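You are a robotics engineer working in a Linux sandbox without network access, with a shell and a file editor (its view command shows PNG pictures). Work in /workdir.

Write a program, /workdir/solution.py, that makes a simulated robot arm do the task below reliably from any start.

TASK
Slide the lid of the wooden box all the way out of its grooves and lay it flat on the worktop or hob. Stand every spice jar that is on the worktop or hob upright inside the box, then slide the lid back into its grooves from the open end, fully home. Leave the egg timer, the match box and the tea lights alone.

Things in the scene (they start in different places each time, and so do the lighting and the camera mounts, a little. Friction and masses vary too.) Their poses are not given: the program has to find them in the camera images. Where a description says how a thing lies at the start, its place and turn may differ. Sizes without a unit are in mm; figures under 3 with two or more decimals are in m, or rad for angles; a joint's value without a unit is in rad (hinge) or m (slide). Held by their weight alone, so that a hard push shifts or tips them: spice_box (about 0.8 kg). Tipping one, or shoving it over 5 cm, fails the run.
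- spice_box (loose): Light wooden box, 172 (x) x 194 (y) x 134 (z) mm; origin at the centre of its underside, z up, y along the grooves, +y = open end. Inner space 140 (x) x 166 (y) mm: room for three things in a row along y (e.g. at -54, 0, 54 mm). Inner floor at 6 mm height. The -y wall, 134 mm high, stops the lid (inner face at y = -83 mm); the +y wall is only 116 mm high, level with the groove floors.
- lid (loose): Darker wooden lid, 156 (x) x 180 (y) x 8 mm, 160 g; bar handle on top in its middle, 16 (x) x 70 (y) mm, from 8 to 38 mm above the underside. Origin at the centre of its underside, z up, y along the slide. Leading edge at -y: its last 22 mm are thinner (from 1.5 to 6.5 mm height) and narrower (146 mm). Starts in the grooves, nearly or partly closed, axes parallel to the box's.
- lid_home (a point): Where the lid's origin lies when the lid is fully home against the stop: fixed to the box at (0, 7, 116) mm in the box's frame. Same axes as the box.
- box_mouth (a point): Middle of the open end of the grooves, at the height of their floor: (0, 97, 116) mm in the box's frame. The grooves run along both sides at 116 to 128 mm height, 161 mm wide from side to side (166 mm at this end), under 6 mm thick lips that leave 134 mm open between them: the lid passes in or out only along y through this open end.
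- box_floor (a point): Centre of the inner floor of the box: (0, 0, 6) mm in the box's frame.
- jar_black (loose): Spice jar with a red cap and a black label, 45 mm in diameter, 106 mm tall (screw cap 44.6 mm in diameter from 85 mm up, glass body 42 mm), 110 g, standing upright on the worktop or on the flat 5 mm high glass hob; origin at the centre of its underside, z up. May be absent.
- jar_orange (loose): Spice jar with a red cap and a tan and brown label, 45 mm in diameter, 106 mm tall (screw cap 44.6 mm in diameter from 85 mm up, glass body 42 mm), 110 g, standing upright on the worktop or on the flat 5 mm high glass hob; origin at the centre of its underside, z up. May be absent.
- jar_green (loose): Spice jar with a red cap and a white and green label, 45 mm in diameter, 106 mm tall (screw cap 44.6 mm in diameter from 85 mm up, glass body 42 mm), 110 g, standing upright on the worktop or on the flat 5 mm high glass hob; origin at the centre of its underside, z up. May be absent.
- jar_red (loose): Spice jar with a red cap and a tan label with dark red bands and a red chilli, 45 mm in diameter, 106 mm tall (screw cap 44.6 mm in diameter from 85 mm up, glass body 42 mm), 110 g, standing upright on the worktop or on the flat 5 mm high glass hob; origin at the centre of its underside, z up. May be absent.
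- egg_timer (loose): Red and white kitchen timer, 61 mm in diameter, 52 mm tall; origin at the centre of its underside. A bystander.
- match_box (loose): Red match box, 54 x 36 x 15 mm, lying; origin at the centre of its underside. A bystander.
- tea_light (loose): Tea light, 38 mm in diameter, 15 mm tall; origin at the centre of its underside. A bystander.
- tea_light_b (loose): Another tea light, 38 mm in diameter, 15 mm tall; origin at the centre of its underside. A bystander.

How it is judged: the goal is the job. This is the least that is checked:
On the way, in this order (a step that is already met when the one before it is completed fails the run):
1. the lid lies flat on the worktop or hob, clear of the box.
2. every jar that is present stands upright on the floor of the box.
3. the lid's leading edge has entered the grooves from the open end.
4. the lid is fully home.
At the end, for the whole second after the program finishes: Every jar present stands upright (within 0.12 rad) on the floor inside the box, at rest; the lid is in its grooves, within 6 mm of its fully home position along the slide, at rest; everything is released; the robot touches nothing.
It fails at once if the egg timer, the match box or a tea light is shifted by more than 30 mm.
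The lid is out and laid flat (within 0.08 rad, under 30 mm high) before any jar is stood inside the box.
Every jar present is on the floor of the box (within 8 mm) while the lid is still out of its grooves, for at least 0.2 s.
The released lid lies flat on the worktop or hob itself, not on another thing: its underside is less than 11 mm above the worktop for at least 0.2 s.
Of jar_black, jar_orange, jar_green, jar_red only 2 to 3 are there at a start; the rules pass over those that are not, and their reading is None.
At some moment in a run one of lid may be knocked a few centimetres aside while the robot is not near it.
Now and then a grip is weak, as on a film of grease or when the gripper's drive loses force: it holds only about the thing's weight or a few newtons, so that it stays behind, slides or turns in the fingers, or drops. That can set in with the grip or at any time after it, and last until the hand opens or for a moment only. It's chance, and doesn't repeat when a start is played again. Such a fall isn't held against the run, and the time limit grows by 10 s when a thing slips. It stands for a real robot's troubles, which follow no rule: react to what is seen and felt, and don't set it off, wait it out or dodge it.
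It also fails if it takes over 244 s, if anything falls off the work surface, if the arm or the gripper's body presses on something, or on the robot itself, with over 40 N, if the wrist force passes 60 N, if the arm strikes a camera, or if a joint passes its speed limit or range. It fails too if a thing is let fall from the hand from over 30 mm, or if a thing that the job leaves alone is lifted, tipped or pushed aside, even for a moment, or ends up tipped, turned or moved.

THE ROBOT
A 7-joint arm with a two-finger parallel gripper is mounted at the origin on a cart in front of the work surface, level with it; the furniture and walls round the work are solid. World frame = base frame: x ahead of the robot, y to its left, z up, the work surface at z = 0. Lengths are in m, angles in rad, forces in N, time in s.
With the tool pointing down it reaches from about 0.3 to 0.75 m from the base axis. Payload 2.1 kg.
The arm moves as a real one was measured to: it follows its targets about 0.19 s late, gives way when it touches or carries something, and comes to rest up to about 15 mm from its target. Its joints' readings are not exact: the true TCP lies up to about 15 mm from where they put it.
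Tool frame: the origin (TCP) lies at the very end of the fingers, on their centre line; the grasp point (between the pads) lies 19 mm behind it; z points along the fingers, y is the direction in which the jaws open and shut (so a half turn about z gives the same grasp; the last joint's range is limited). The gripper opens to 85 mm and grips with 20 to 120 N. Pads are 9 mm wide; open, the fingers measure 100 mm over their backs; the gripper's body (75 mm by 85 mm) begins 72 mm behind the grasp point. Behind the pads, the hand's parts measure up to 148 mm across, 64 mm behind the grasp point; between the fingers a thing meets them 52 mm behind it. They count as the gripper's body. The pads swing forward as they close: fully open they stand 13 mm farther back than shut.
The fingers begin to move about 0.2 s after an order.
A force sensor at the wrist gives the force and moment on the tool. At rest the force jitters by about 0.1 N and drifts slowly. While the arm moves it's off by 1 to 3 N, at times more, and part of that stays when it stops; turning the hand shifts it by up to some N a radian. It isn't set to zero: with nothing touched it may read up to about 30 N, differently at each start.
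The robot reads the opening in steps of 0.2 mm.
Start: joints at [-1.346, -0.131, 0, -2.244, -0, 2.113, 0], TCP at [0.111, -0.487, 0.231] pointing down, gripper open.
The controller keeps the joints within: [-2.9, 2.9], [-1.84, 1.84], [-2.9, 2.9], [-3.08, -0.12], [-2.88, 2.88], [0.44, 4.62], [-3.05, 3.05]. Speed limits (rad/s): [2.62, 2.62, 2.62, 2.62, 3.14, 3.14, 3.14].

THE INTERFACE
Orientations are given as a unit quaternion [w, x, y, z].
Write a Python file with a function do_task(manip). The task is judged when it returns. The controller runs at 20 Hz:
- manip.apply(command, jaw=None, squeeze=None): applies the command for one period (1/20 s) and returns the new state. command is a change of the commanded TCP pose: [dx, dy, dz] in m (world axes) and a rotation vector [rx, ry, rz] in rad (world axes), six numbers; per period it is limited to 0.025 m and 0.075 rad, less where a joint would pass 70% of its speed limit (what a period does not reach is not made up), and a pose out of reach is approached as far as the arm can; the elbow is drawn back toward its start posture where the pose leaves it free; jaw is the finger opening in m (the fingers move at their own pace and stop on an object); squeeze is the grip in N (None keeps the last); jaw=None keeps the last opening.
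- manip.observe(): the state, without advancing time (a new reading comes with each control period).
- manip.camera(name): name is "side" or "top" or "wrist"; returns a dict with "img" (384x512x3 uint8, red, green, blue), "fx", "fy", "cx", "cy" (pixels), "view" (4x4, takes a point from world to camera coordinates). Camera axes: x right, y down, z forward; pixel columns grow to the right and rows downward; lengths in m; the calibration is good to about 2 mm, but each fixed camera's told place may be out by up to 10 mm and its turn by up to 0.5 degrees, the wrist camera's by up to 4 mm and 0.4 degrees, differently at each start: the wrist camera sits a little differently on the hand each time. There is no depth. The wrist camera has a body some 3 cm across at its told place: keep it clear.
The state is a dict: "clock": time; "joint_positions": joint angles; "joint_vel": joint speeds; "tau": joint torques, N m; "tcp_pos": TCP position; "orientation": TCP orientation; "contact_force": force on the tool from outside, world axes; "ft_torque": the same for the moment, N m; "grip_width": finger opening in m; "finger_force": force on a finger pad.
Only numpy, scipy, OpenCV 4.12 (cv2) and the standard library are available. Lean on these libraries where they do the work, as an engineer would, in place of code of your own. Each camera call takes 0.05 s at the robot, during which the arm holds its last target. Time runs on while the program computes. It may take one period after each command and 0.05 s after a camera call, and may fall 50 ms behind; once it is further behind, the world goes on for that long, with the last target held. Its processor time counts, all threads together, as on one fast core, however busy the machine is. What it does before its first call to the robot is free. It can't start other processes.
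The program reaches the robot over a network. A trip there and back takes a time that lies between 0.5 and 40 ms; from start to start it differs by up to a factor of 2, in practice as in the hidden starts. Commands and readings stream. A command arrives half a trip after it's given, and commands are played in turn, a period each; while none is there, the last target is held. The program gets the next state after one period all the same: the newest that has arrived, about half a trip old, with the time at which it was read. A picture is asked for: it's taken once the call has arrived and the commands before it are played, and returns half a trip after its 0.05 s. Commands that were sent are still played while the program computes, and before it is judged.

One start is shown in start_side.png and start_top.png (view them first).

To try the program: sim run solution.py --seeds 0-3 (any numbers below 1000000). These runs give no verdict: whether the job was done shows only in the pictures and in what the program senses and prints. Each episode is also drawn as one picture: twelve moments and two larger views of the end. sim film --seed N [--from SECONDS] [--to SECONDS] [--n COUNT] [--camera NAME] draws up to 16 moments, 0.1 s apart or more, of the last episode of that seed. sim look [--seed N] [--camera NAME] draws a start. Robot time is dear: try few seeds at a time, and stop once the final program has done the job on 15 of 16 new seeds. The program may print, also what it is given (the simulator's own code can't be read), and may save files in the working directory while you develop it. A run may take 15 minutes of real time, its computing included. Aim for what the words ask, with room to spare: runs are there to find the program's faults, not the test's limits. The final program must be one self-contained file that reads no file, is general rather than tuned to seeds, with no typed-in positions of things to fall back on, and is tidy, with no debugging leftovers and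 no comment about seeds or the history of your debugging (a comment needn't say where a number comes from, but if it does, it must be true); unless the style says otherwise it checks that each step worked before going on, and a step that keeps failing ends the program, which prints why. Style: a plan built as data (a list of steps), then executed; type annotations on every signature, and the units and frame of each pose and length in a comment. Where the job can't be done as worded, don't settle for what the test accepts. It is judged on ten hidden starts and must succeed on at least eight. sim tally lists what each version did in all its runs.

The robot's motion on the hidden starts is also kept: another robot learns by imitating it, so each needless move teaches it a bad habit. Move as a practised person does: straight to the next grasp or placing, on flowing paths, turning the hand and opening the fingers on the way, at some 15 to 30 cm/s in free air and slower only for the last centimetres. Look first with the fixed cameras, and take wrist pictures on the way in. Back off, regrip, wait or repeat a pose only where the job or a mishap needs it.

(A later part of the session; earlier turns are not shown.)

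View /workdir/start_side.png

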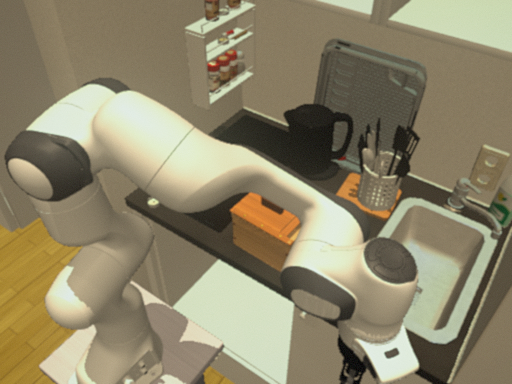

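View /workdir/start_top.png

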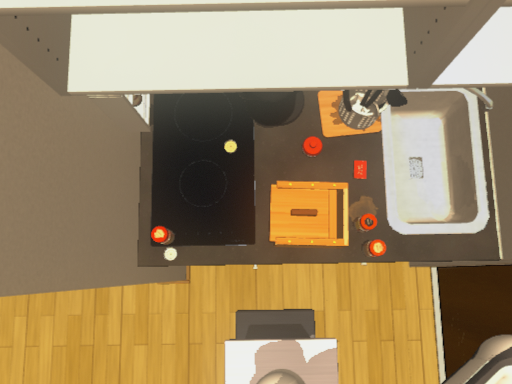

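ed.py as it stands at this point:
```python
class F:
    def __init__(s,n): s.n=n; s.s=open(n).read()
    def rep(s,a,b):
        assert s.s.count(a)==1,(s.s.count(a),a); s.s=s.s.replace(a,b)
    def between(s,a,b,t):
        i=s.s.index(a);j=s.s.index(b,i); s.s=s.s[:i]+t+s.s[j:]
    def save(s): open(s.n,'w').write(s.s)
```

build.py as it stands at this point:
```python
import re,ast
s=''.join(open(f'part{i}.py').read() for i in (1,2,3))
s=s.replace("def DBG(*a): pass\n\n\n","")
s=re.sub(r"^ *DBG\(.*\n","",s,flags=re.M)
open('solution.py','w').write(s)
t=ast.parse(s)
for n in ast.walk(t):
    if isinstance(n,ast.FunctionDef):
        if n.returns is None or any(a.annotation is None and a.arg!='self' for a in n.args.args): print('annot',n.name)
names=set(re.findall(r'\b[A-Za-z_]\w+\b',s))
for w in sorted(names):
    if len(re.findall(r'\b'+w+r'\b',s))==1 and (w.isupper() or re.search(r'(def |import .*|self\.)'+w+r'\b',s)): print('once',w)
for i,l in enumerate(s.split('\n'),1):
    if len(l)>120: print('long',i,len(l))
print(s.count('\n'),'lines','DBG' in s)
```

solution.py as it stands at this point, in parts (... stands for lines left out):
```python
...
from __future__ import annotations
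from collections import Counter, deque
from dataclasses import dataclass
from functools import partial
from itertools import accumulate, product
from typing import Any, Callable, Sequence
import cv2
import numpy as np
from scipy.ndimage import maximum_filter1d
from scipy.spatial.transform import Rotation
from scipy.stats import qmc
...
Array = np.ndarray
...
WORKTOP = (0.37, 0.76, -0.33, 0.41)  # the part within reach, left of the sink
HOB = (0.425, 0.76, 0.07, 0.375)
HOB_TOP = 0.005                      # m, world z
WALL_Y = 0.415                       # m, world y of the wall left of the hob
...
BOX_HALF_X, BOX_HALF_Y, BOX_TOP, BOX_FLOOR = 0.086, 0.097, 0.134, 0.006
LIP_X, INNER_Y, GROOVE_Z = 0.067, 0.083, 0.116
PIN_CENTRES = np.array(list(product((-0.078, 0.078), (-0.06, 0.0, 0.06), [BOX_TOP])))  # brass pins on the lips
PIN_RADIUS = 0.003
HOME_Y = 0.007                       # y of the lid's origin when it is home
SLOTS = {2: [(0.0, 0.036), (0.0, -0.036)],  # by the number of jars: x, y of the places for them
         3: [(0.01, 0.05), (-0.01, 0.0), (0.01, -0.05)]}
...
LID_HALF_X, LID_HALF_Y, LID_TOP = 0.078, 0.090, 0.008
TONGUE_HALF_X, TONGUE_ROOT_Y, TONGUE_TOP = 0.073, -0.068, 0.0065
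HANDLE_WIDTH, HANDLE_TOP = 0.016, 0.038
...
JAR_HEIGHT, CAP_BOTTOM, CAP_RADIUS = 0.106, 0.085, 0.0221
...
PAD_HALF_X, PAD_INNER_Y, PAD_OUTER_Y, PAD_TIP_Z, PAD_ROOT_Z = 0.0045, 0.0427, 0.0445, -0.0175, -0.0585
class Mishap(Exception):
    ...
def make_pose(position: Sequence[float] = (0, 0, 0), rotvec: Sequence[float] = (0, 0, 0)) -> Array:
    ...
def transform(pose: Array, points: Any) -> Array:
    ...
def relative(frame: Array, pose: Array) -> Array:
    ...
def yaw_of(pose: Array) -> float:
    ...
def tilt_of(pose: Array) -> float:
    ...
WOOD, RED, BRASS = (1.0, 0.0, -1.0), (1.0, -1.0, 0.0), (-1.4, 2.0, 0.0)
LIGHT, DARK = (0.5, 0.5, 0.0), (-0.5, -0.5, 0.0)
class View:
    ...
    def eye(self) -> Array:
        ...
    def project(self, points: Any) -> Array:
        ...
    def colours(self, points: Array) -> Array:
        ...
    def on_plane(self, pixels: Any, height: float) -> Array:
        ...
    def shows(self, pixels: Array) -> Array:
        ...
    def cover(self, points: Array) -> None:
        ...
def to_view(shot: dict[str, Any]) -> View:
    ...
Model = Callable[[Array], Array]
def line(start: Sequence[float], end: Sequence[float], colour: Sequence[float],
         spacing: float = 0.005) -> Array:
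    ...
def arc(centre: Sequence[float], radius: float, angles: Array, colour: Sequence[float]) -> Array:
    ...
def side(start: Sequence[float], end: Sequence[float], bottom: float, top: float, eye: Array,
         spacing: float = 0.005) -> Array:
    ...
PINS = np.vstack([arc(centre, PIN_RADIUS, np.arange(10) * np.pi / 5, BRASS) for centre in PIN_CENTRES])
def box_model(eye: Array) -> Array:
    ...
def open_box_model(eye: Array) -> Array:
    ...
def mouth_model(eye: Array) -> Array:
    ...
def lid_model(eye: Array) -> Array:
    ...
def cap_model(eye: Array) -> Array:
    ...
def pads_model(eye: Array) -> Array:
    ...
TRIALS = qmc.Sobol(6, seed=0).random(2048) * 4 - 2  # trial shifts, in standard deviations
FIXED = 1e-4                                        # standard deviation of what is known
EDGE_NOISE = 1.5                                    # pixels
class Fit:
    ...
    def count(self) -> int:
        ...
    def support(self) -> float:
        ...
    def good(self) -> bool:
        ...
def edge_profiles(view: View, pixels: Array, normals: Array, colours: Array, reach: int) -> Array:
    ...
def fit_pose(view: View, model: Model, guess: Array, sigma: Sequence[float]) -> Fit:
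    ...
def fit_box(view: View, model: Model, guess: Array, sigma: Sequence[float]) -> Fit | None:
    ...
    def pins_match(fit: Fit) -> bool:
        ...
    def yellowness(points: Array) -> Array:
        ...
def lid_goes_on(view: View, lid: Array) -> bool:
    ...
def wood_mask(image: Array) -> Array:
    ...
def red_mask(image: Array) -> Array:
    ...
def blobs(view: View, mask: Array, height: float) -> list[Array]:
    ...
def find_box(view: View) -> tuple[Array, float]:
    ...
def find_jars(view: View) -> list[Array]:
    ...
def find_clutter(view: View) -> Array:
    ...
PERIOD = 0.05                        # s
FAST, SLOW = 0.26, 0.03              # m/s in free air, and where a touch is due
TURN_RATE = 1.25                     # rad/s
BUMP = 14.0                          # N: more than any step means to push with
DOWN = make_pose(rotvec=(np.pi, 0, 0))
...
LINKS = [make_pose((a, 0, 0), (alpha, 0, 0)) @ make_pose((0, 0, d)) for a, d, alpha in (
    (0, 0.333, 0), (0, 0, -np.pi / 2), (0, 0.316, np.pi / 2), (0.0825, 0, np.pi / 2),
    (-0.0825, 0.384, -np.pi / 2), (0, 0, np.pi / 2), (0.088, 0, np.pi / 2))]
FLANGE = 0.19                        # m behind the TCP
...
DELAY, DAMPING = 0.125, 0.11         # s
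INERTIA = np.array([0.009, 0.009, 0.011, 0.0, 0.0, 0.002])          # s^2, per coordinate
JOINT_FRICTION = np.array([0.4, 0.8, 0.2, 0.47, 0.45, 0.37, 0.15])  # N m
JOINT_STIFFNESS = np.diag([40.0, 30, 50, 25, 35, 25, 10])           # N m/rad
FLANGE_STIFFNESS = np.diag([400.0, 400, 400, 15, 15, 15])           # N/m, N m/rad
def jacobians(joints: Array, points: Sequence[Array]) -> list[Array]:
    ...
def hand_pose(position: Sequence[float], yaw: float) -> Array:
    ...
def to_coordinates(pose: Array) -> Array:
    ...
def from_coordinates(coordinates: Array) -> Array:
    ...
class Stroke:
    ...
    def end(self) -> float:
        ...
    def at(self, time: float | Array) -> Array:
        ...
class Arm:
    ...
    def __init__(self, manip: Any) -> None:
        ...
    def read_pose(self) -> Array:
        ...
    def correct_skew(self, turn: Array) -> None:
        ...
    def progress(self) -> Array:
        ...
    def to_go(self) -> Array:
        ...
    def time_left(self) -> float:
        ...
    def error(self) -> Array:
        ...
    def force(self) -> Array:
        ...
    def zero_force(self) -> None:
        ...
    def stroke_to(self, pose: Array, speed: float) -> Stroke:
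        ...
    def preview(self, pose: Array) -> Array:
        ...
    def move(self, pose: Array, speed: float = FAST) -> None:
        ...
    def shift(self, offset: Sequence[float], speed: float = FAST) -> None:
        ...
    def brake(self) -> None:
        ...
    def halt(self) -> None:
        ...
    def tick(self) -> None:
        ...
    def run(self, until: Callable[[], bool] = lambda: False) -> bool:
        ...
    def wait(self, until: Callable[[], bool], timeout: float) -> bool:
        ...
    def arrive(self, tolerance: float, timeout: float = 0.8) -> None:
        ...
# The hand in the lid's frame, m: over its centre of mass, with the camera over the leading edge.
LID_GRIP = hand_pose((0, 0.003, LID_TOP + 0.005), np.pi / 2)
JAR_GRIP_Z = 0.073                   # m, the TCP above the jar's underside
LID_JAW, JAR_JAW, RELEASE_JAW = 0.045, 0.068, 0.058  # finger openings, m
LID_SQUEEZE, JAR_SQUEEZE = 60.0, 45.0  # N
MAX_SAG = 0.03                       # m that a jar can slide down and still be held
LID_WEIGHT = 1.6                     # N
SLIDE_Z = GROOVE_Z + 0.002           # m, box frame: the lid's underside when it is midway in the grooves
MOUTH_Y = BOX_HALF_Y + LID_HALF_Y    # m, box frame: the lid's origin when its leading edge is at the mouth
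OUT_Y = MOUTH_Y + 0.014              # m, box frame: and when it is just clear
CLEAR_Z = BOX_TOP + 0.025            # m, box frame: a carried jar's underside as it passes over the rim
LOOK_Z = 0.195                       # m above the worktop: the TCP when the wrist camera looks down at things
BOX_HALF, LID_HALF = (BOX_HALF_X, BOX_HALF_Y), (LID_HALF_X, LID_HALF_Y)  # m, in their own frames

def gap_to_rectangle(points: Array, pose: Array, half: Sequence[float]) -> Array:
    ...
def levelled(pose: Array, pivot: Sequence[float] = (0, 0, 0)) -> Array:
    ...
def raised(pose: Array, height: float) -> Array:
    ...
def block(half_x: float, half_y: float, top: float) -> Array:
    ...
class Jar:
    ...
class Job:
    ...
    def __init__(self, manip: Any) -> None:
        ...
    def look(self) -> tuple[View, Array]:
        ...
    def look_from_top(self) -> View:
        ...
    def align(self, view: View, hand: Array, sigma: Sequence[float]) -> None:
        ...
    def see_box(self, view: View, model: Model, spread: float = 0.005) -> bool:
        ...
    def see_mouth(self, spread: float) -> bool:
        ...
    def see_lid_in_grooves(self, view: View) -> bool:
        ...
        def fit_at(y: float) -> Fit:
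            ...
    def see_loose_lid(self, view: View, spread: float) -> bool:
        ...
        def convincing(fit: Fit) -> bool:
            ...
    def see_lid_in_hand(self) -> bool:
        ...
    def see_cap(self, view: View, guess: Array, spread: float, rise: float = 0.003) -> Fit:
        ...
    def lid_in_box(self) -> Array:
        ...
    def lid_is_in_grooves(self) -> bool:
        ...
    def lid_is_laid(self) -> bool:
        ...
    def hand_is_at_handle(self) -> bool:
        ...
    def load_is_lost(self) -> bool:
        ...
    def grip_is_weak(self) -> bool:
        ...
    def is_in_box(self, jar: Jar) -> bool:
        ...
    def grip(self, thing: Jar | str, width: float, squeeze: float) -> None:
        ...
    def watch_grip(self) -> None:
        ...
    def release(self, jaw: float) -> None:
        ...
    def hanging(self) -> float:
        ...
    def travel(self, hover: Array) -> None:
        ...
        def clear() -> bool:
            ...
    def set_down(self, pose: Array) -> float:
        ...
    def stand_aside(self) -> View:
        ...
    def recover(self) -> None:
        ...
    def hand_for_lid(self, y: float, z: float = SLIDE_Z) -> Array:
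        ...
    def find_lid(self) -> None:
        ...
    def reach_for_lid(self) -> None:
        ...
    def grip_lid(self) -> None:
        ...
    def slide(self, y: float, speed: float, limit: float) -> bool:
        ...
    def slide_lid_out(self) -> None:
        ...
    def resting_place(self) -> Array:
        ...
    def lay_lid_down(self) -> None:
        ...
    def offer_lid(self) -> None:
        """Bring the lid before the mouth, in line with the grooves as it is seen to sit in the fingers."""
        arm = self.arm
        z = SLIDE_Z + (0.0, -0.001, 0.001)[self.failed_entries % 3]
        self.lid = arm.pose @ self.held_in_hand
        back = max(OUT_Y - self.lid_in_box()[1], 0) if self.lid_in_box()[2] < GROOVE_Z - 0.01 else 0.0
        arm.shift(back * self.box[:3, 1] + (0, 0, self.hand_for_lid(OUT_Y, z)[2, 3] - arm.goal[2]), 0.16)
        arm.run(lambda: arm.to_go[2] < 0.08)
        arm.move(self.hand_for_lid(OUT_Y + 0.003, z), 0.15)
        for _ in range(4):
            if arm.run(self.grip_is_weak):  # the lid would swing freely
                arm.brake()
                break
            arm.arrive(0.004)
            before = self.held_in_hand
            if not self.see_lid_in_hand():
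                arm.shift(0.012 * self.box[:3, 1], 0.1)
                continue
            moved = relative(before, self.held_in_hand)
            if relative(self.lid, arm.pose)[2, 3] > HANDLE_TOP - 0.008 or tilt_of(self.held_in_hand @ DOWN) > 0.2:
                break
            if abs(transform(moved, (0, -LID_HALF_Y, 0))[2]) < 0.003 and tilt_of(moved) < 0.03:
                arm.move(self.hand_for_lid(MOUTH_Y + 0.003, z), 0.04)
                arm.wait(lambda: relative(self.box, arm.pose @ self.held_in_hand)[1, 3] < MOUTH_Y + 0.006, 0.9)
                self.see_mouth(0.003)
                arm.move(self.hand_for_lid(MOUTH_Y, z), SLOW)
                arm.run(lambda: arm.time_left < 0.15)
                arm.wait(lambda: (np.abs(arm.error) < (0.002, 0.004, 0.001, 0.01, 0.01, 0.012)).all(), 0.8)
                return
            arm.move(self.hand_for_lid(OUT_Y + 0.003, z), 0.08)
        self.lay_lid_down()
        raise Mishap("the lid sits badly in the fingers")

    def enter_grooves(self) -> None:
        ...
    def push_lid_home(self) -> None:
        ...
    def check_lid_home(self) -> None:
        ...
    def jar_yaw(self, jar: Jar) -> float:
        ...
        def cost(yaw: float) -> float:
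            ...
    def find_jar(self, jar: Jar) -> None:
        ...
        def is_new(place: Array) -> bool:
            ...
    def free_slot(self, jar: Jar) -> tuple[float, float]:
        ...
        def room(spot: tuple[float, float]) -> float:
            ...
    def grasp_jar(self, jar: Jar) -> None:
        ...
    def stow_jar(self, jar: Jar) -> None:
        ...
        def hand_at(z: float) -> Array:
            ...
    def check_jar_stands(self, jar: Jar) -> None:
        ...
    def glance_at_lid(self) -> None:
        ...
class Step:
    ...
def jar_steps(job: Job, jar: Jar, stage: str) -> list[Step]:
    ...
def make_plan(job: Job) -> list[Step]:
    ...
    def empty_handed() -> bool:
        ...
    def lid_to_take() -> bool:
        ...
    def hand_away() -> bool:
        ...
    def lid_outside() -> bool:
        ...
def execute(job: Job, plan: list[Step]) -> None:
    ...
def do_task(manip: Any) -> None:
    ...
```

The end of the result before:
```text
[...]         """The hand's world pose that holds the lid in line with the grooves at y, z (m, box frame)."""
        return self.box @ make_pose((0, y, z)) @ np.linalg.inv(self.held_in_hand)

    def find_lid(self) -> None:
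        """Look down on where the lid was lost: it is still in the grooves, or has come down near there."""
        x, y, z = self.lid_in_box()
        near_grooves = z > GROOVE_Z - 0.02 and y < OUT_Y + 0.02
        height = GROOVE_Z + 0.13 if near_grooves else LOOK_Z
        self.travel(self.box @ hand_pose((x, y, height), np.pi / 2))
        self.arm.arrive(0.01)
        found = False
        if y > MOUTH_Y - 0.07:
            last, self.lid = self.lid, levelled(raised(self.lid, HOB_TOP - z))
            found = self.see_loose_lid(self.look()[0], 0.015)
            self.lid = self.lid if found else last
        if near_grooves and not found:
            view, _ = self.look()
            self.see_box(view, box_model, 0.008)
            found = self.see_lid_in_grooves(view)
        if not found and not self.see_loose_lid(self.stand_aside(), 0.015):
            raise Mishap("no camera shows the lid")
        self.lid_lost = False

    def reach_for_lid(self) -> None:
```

```bash
cd /workdir; sim run solution.py --seeds 100-103 2>&1 | tee fin1.txt
```

```text
seed 100: ran (37.99 s)
  peaks (forces smoothed over 0.04 s; joint_speed as a share of its limit): {'wrist_N': 5.97, 'joint_speed': 0.23}
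  printed:
    Done: 3 jars stand in the box and the lid is home.
seed 101: ran (42.18 s)
  peaks (forces smoothed over 0.04 s; joint_speed as a share of its limit): {'wrist_N': 6.14, 'joint_speed': 0.24}
  printed:
    opening the box, slide the lid out: the grip is weak
    closing the box, enter the grooves: the lid caught at the mouth
    Done: 3 jars stand in the box and the lid is home.
seed 102: ran (33.32 s)
  peaks (forces smoothed over 0.04 s; joint_speed as a share of its limit): {'wrist_N': 5.75, 'joint_speed': 0.23}
  printed:
    opening the box, slide the lid out: the grip is weak
    Done: 2 jars stand in the box and the lid is home.
seed 103: ran (30.97 s, 0.07 s of it while the program computed)
  peaks (forces smoothed over 0.04 s; joint_speed as a share of its limit): {'wrist_N': 6.47, 'joint_speed': 0.25}
  printed:
    Done: 2 jars stand in the box and the lid is home.
seed 100 drawn, picture: /workdir/pics/film_70_100.png
seed 101 drawn, picture: /workdir/pics/film_70_101.png
seed 102 drawn, picture: /workdir/pics/film_70_102.png
seed 103 drawn, picture: /workdir/pics/film_70_103.png
4 run
```

View /workdir/pics/film_70_101.png

```bash
cd /workdir; sim film --seed 101 --from 33 --to 39 --n 16 --camera wrist
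```

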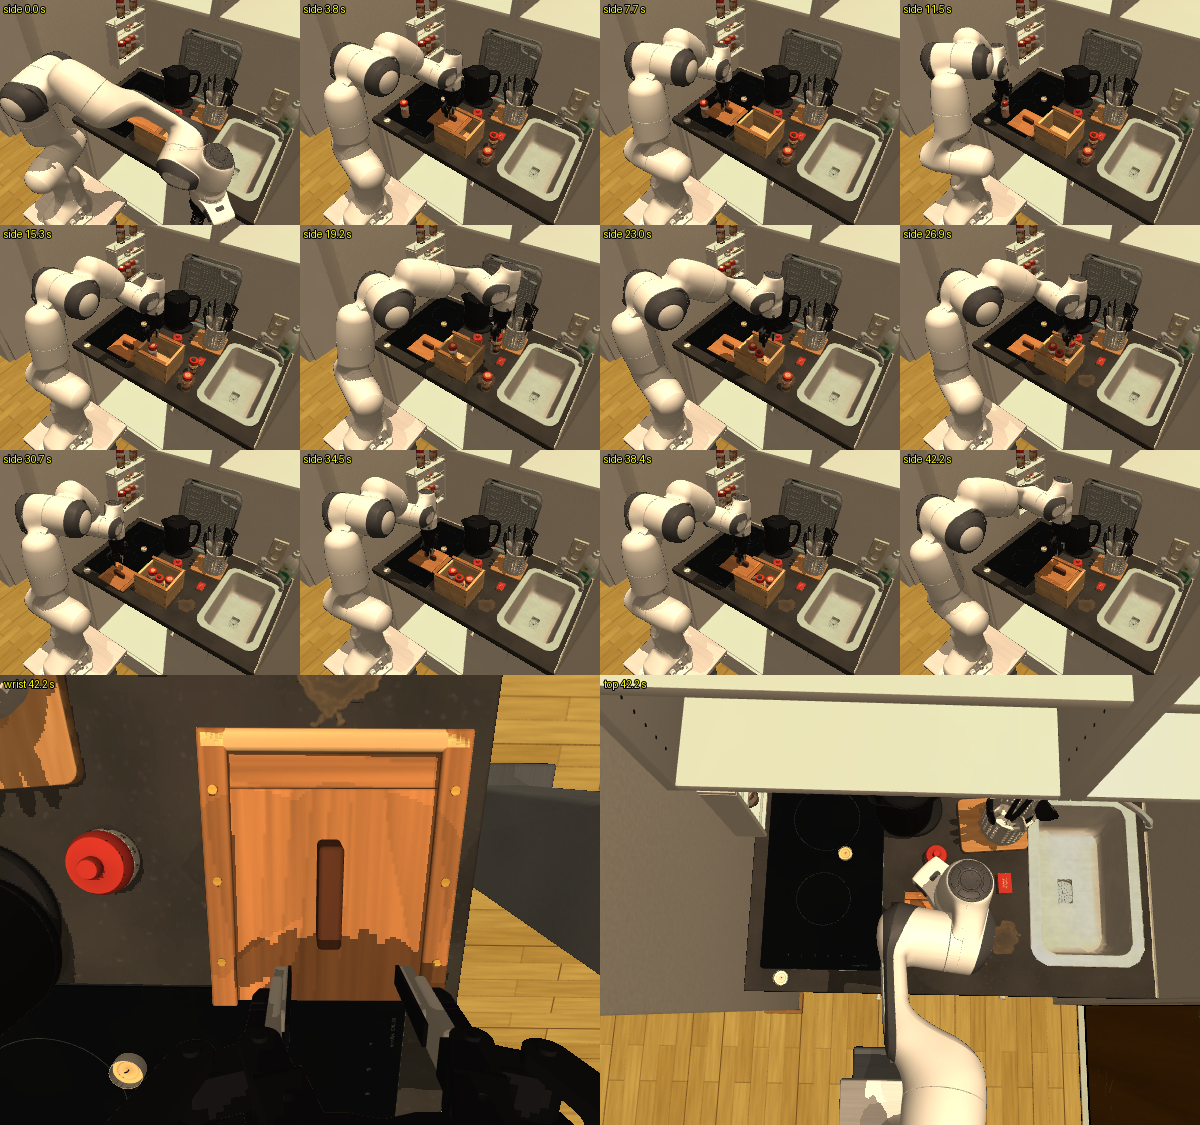

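```text
picture: /workdir/pics/part_1_101.png
```

View /workdir/pics/part_1_101.png

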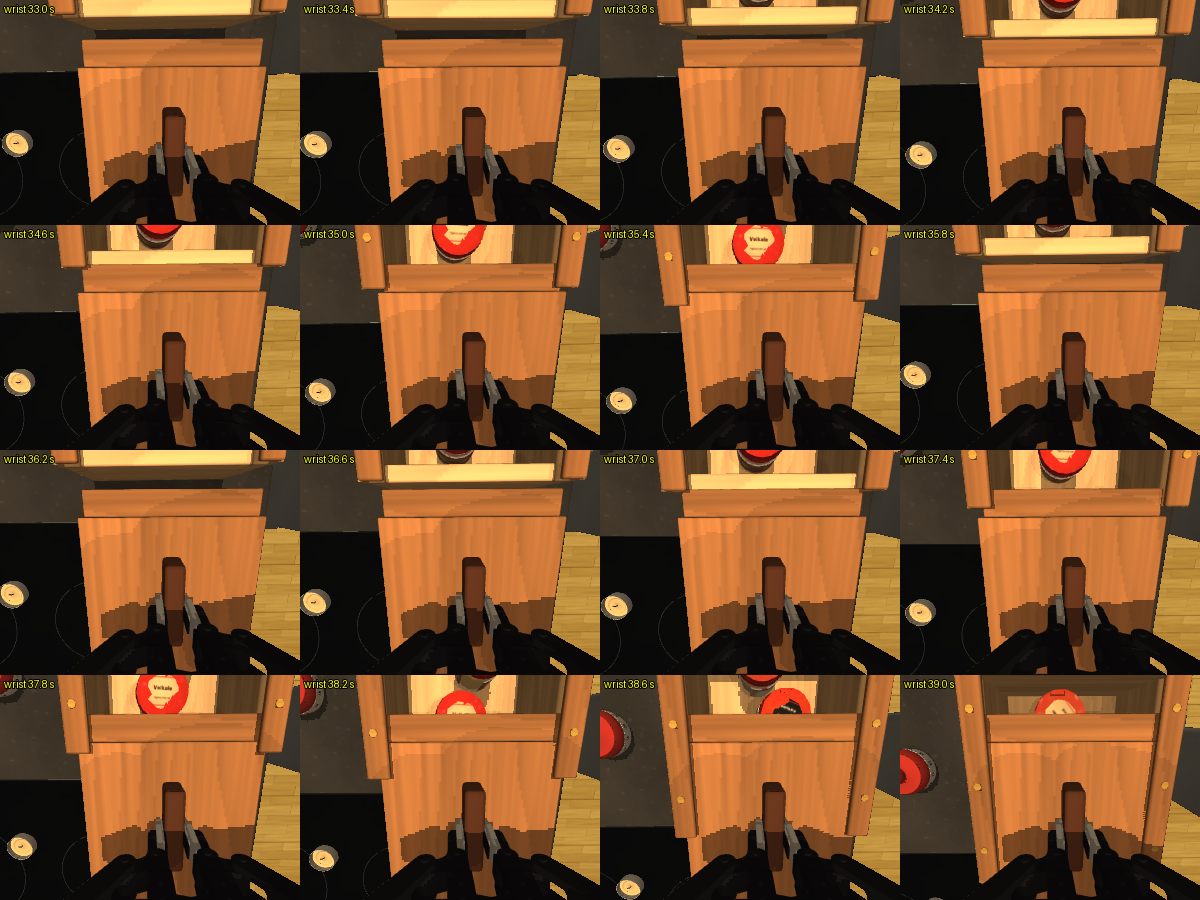

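```bash
cd /workdir; sim run dev.py --seeds 101 > out.txt; sed -n '/glance/,$p' out.txt | cut -c1-170; n=$(grep -o 'r_[0-9]*' out.txt | tail -1); t=$(grep -m1 '== enter' out.txt | awk '{print $1}'); python3 viz.py $n l $t $(python3 -c "print($t+1.8)")
```

```text
    26.4 == glance at it
    26.45 == reach for the lid
    27.46    box [524.3 -88.1   4.3  -0.6  -0.3  -2.4] d [ 3.4  3.5 -0.6 -0.6 -0.3  2.5] 0.93 92
    29.11 == grip the handle
    29.61 == bring the lid to the mouth
    30.72    lid_in_hand [527.5 116.9 121.8  10.6 -12.1  -1.2] d [ 0.4  1.2 -1.4 13.5 -0.2  5.5] 1.0 93 [  2.7 205.  117.5  10.6 -12.    1.2]
    31.22    mouth [524.8 -86.9   4.3  -0.   -0.   -3.1] d [ 0.5  1.2  0.  -0.  -0.  -0.7] 0.94 58
    31.57 == enter the grooves
    32.57    box [524.6 -86.9   4.1   0.   -0.3  -2.4] d [-0.3  0.  -0.2  0.  -0.3  0.7] 0.98 41
    32.57 == push the lid home
    34.32    stop [ -1.7   4.9 119.1]
    34.67 == check that it is home
    35.58    box [522.4 -91.1   4.5  -0.3  -0.7  -7. ] d [-2.1 -4.3  0.4 -0.3 -0.7 -4.7] 0.91 165
    Done: 3 jars stand in the box and the lid is home.
    END 35.5167 r_1392845
seed 101 drawn, picture: /workdir/pics/film_71_101.png
1 run
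31.62 [ 525  103  135   -8    3 1560] e [ 0  1 -1  6  3 -2] F [ 0.2 -0.3  0.2] w 13.6 ff 59
31.67 [ 525  103  135   -8    2 1560] e [ 0  2  0  6  2 -2] F [-0.   0.2  0.1] w 13.6 ff 59
31.72 [ 526  102  136   -8    2 1560] e [ 1  3  0  5  2 -2] F [-0.2  0.4  0.3] w 13.6 ff 59
31.77 [ 526  101  136   -8    2 1561] e [ 1  4  0  5  1 -2] F [-0.   0.1  0.6] w 13.6 ff 59
31.82 [ 526   99  136   -9    1 1561] e [ 1  4  0  5  1 -1] F [ 0.1 -0.2  0. ] w 13.6 ff 59
31.87 [ 526   97  136   -9    1 1561] e [ 1  5  1  4  1 -1] F [ 0.1 -0.3  0. ] w 13.6 ff 59
31.92 [ 526   95  136  -10    1 1561] e [ 1  4  1  3  1 -1] F [ 0.1 -0.5  0.4] w 13.6 ff 59
31.97 [ 526   93  136  -11    1 1561] e [ 1  4  1  2  1 -1] F [ 0.1 -0.5 -0.1] w 13.6 ff 59
32.02 [ 526   90  136  -12    2 1562] e [ 1  4  1  2  1 -1] F [ 0.3 -0.1 -0.1] w 13.6 ff 59
32.07 [ 526   88  136  -12    2 1562] e [1 4 1 1 2 0] F [-0.1 -0.2  0.2] w 13.6 ff 59
32.12 [ 526   86  136  -13    3 1562] e [1 4 1 0 2 0] F [-0.1 -0.2  0.3] w 13.6 ff 59
32.17 [ 525   84  136  -14    3 1562] e [0 5 0 0 3 0] F [-0.2  0.1  0. ] w 13.6 ff 59
32.22 [ 525   82  136  -14    4 1563] e [ 0  5  0 -1  3  0] F [-0.6 -0.2 -0.3] w 13.6 ff 59
32.27 [ 525   79  136  -15    4 1563] e [ 0  5  0 -1  4  1] F [0.3 0.1 0.5] w 13.6 ff 59
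32.32 [ 524   77  136  -15    5 1563] e [-1  5  0 -2  4  1] F [-0.1  0.4  0. ] w 13.6 ff 59
32.37 [ 524   75  136  -15    5 1563] e [-1  5  0 -2  5  1] F [-0.1 -0.  -0.3] w 13.6 ff 59
32.42 [ 524   73  136  -16    6 1563] e [-1  5  0 -2  5  1] F [-0.4 -0.2 -0.2] w 13.6 ff 59
32.47 [ 523   71  136  -16    6 1564] e [-1  5  0 -2  6  1] F [ 0.1 -0.1 -0.3] w 13.6 ff 59
32.52 [ 523   68  136  -16    6 1564] e [-2  4  0 -3  6  1] F [-0.   0.3 -0.1] w 13.6 ff 59
32.62 [ 523   64  136  -16    7 1563] e [-2  2  1 -3  6  1] F [-0.1 -1.  -0. ] w 13.6 ff 59
32.67 [ 523   62  136  -16    7 1563] e [-2  3  1 -3  7  0] F [ 0.2 -0.2 -0.1] w 13.6 ff 59
32.72 [ 523   61  136  -17    7 1563] e [-2  5  1 -3  7  1] F [ 0.3  0.1 -0.2] w 13.6 ff 59
32.77 [ 523   58  136  -17    7 1564] e [-2  7  1 -3  7  2] F [ 0.1  1.3 -0.5] w 13.6 ff 59
32.82 [ 523   54  136  -17    8 1565] e [-2  9  1 -4  8  3] F [-0.5  1.3  0.3] w 13.6 ff 59
32.87 [ 523   48  136  -18    9 1565] e [-2  9  1 -4  9  3] F [0.3 0.7 0.4] w 13.6 ff 59
32.92 [ 523   41  136  -18   10 1565] e [-2  9  1 -4  9  2] F [-0.5 -0.4 -0.5] w 13.6 ff 59
32.97 [ 523   34  136  -18   10 1564] e [-2  9  1 -5  9  2] F [ 0.3 -0.  -1.1] w 13.6 ff 59
33.02 [ 523   27  136  -18    9 1563] e [-2  8  1 -5  9  1] F [-0.  -0.4 -0.9] w 13.6 ff 59
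33.07 [ 523   20  136  -18    9 1563] e [-2  7  1 -5  9  1] F [ 0.6 -0.3  0.1] w 13.6 ff 59
33.12 [ 523   13  136  -19    8 1562] e [-1  7  1 -5  8  0] F [ 0.5 -1.1  0.6] w 13.6 ff 59
33.17 [ 523    6  136  -19    8 1562] e [-1  6  1 -5  8  0] F [ 0.6 -0.8  0.1] w 13.6 ff 59
33.22 [ 523   -1  136  -19    7 1562] e [-1  6  1 -6  7  0] F [-0.6  0.3  0.3] w 13.6 ff 59
33.27 [ 523   -7  136  -19    7 1563] e [-1  6  1 -6  6  0] F [-0.4 -0.6  0.8] w 13.6 ff 59
33.32 [ 523  -14  136  -19    6 1563] e [-1  6  1 -6  6  1] F [-0.9 -0.2  0.5] w 13.6 ff 59
33.37 [ 523  -20  136  -20    6 1563] e [-1  7  1 -6  5  1] F [ 0.2 -0.  -0.3] w 13.6 ff 59
```

```bash
cd /workdir; python3 - <<'E'
from ed import F
f=F('part3.py')
f.rep("SLIDE_Z = GROOVE_Z + 0.002           # m, box frame: the lid's underside when it is midway in the grooves","SLIDE_Z = GROOVE_Z + 0.0014          # m, box frame: the lid's underside as it slides, off the grooves' floors")
f.rep("(0.0, -0.001, 0.001)","(0.0, -0.0007, 0.001)")
f.save()
E
python3 build.py; sim run solution.py --seeds 200-205 2>&1 | tee fin2.txt | grep -v drawn
```

```text
once BORDER_REPLICATE
once CHAIN_APPROX_NONE
once RETR_EXTERNAL
once annotations
once do_task
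once numpy
1376 lines False
seed 200: ran (37.08 s)
  peaks (forces smoothed over 0.04 s; joint_speed as a share of its limit): {'wrist_N': 7.9, 'joint_speed': 0.27}
  printed:
    Done: 3 jars stand in the box and the lid is home.
seed 201: ran (33.48 s, 0.06 s of it while the program computed)
  peaks (forces smoothed over 0.04 s; joint_speed as a share of its limit): {'wrist_N': 6.26, 'joint_speed': 0.27}
  printed:
    opening the box, slide the lid out: the grip is weak
    Done: 2 jars stand in the box and the lid is home.
seed 202: ran (37.88 s)
  peaks (forces smoothed over 0.04 s; joint_speed as a share of its limit): {'wrist_N': 6.43, 'joint_speed': 0.25}
  printed:
    closing the box, enter the grooves: the lid caught at the mouth
    closing the box, enter the grooves: the lid caught at the mouth
    Done: 2 jars stand in the box and the lid is home.
seed 203: ran (39.76 s, 0.07 s of it while the program computed)
  peaks (forces smoothed over 0.04 s; joint_speed as a share of its limit): {'wrist_N': 6.31, 'joint_speed': 0.23}
  printed:
    closing the box, bring the lid to the mouth: the lid sits badly in the fingers
    Done: 3 jars stand in the box and the lid is home.
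seed 204: ran (31.65 s, 0.05 s of it while the program computed)
  peaks (forces smoothed over 0.04 s; joint_speed as a share of its limit): {'wrist_N': 6.47, 'joint_speed': 0.23}
  printed:
    Done: 2 jars stand in the box and the lid is home.
seed 205: ran (37.74 s)
  peaks (forces smoothed over 0.04 s; joint_speed as a share of its limit): {'wrist_N': 7.76, 'joint_speed': 0.25}
  printed:
    Done: 3 jars stand in the box and the lid is home.
6 run
```

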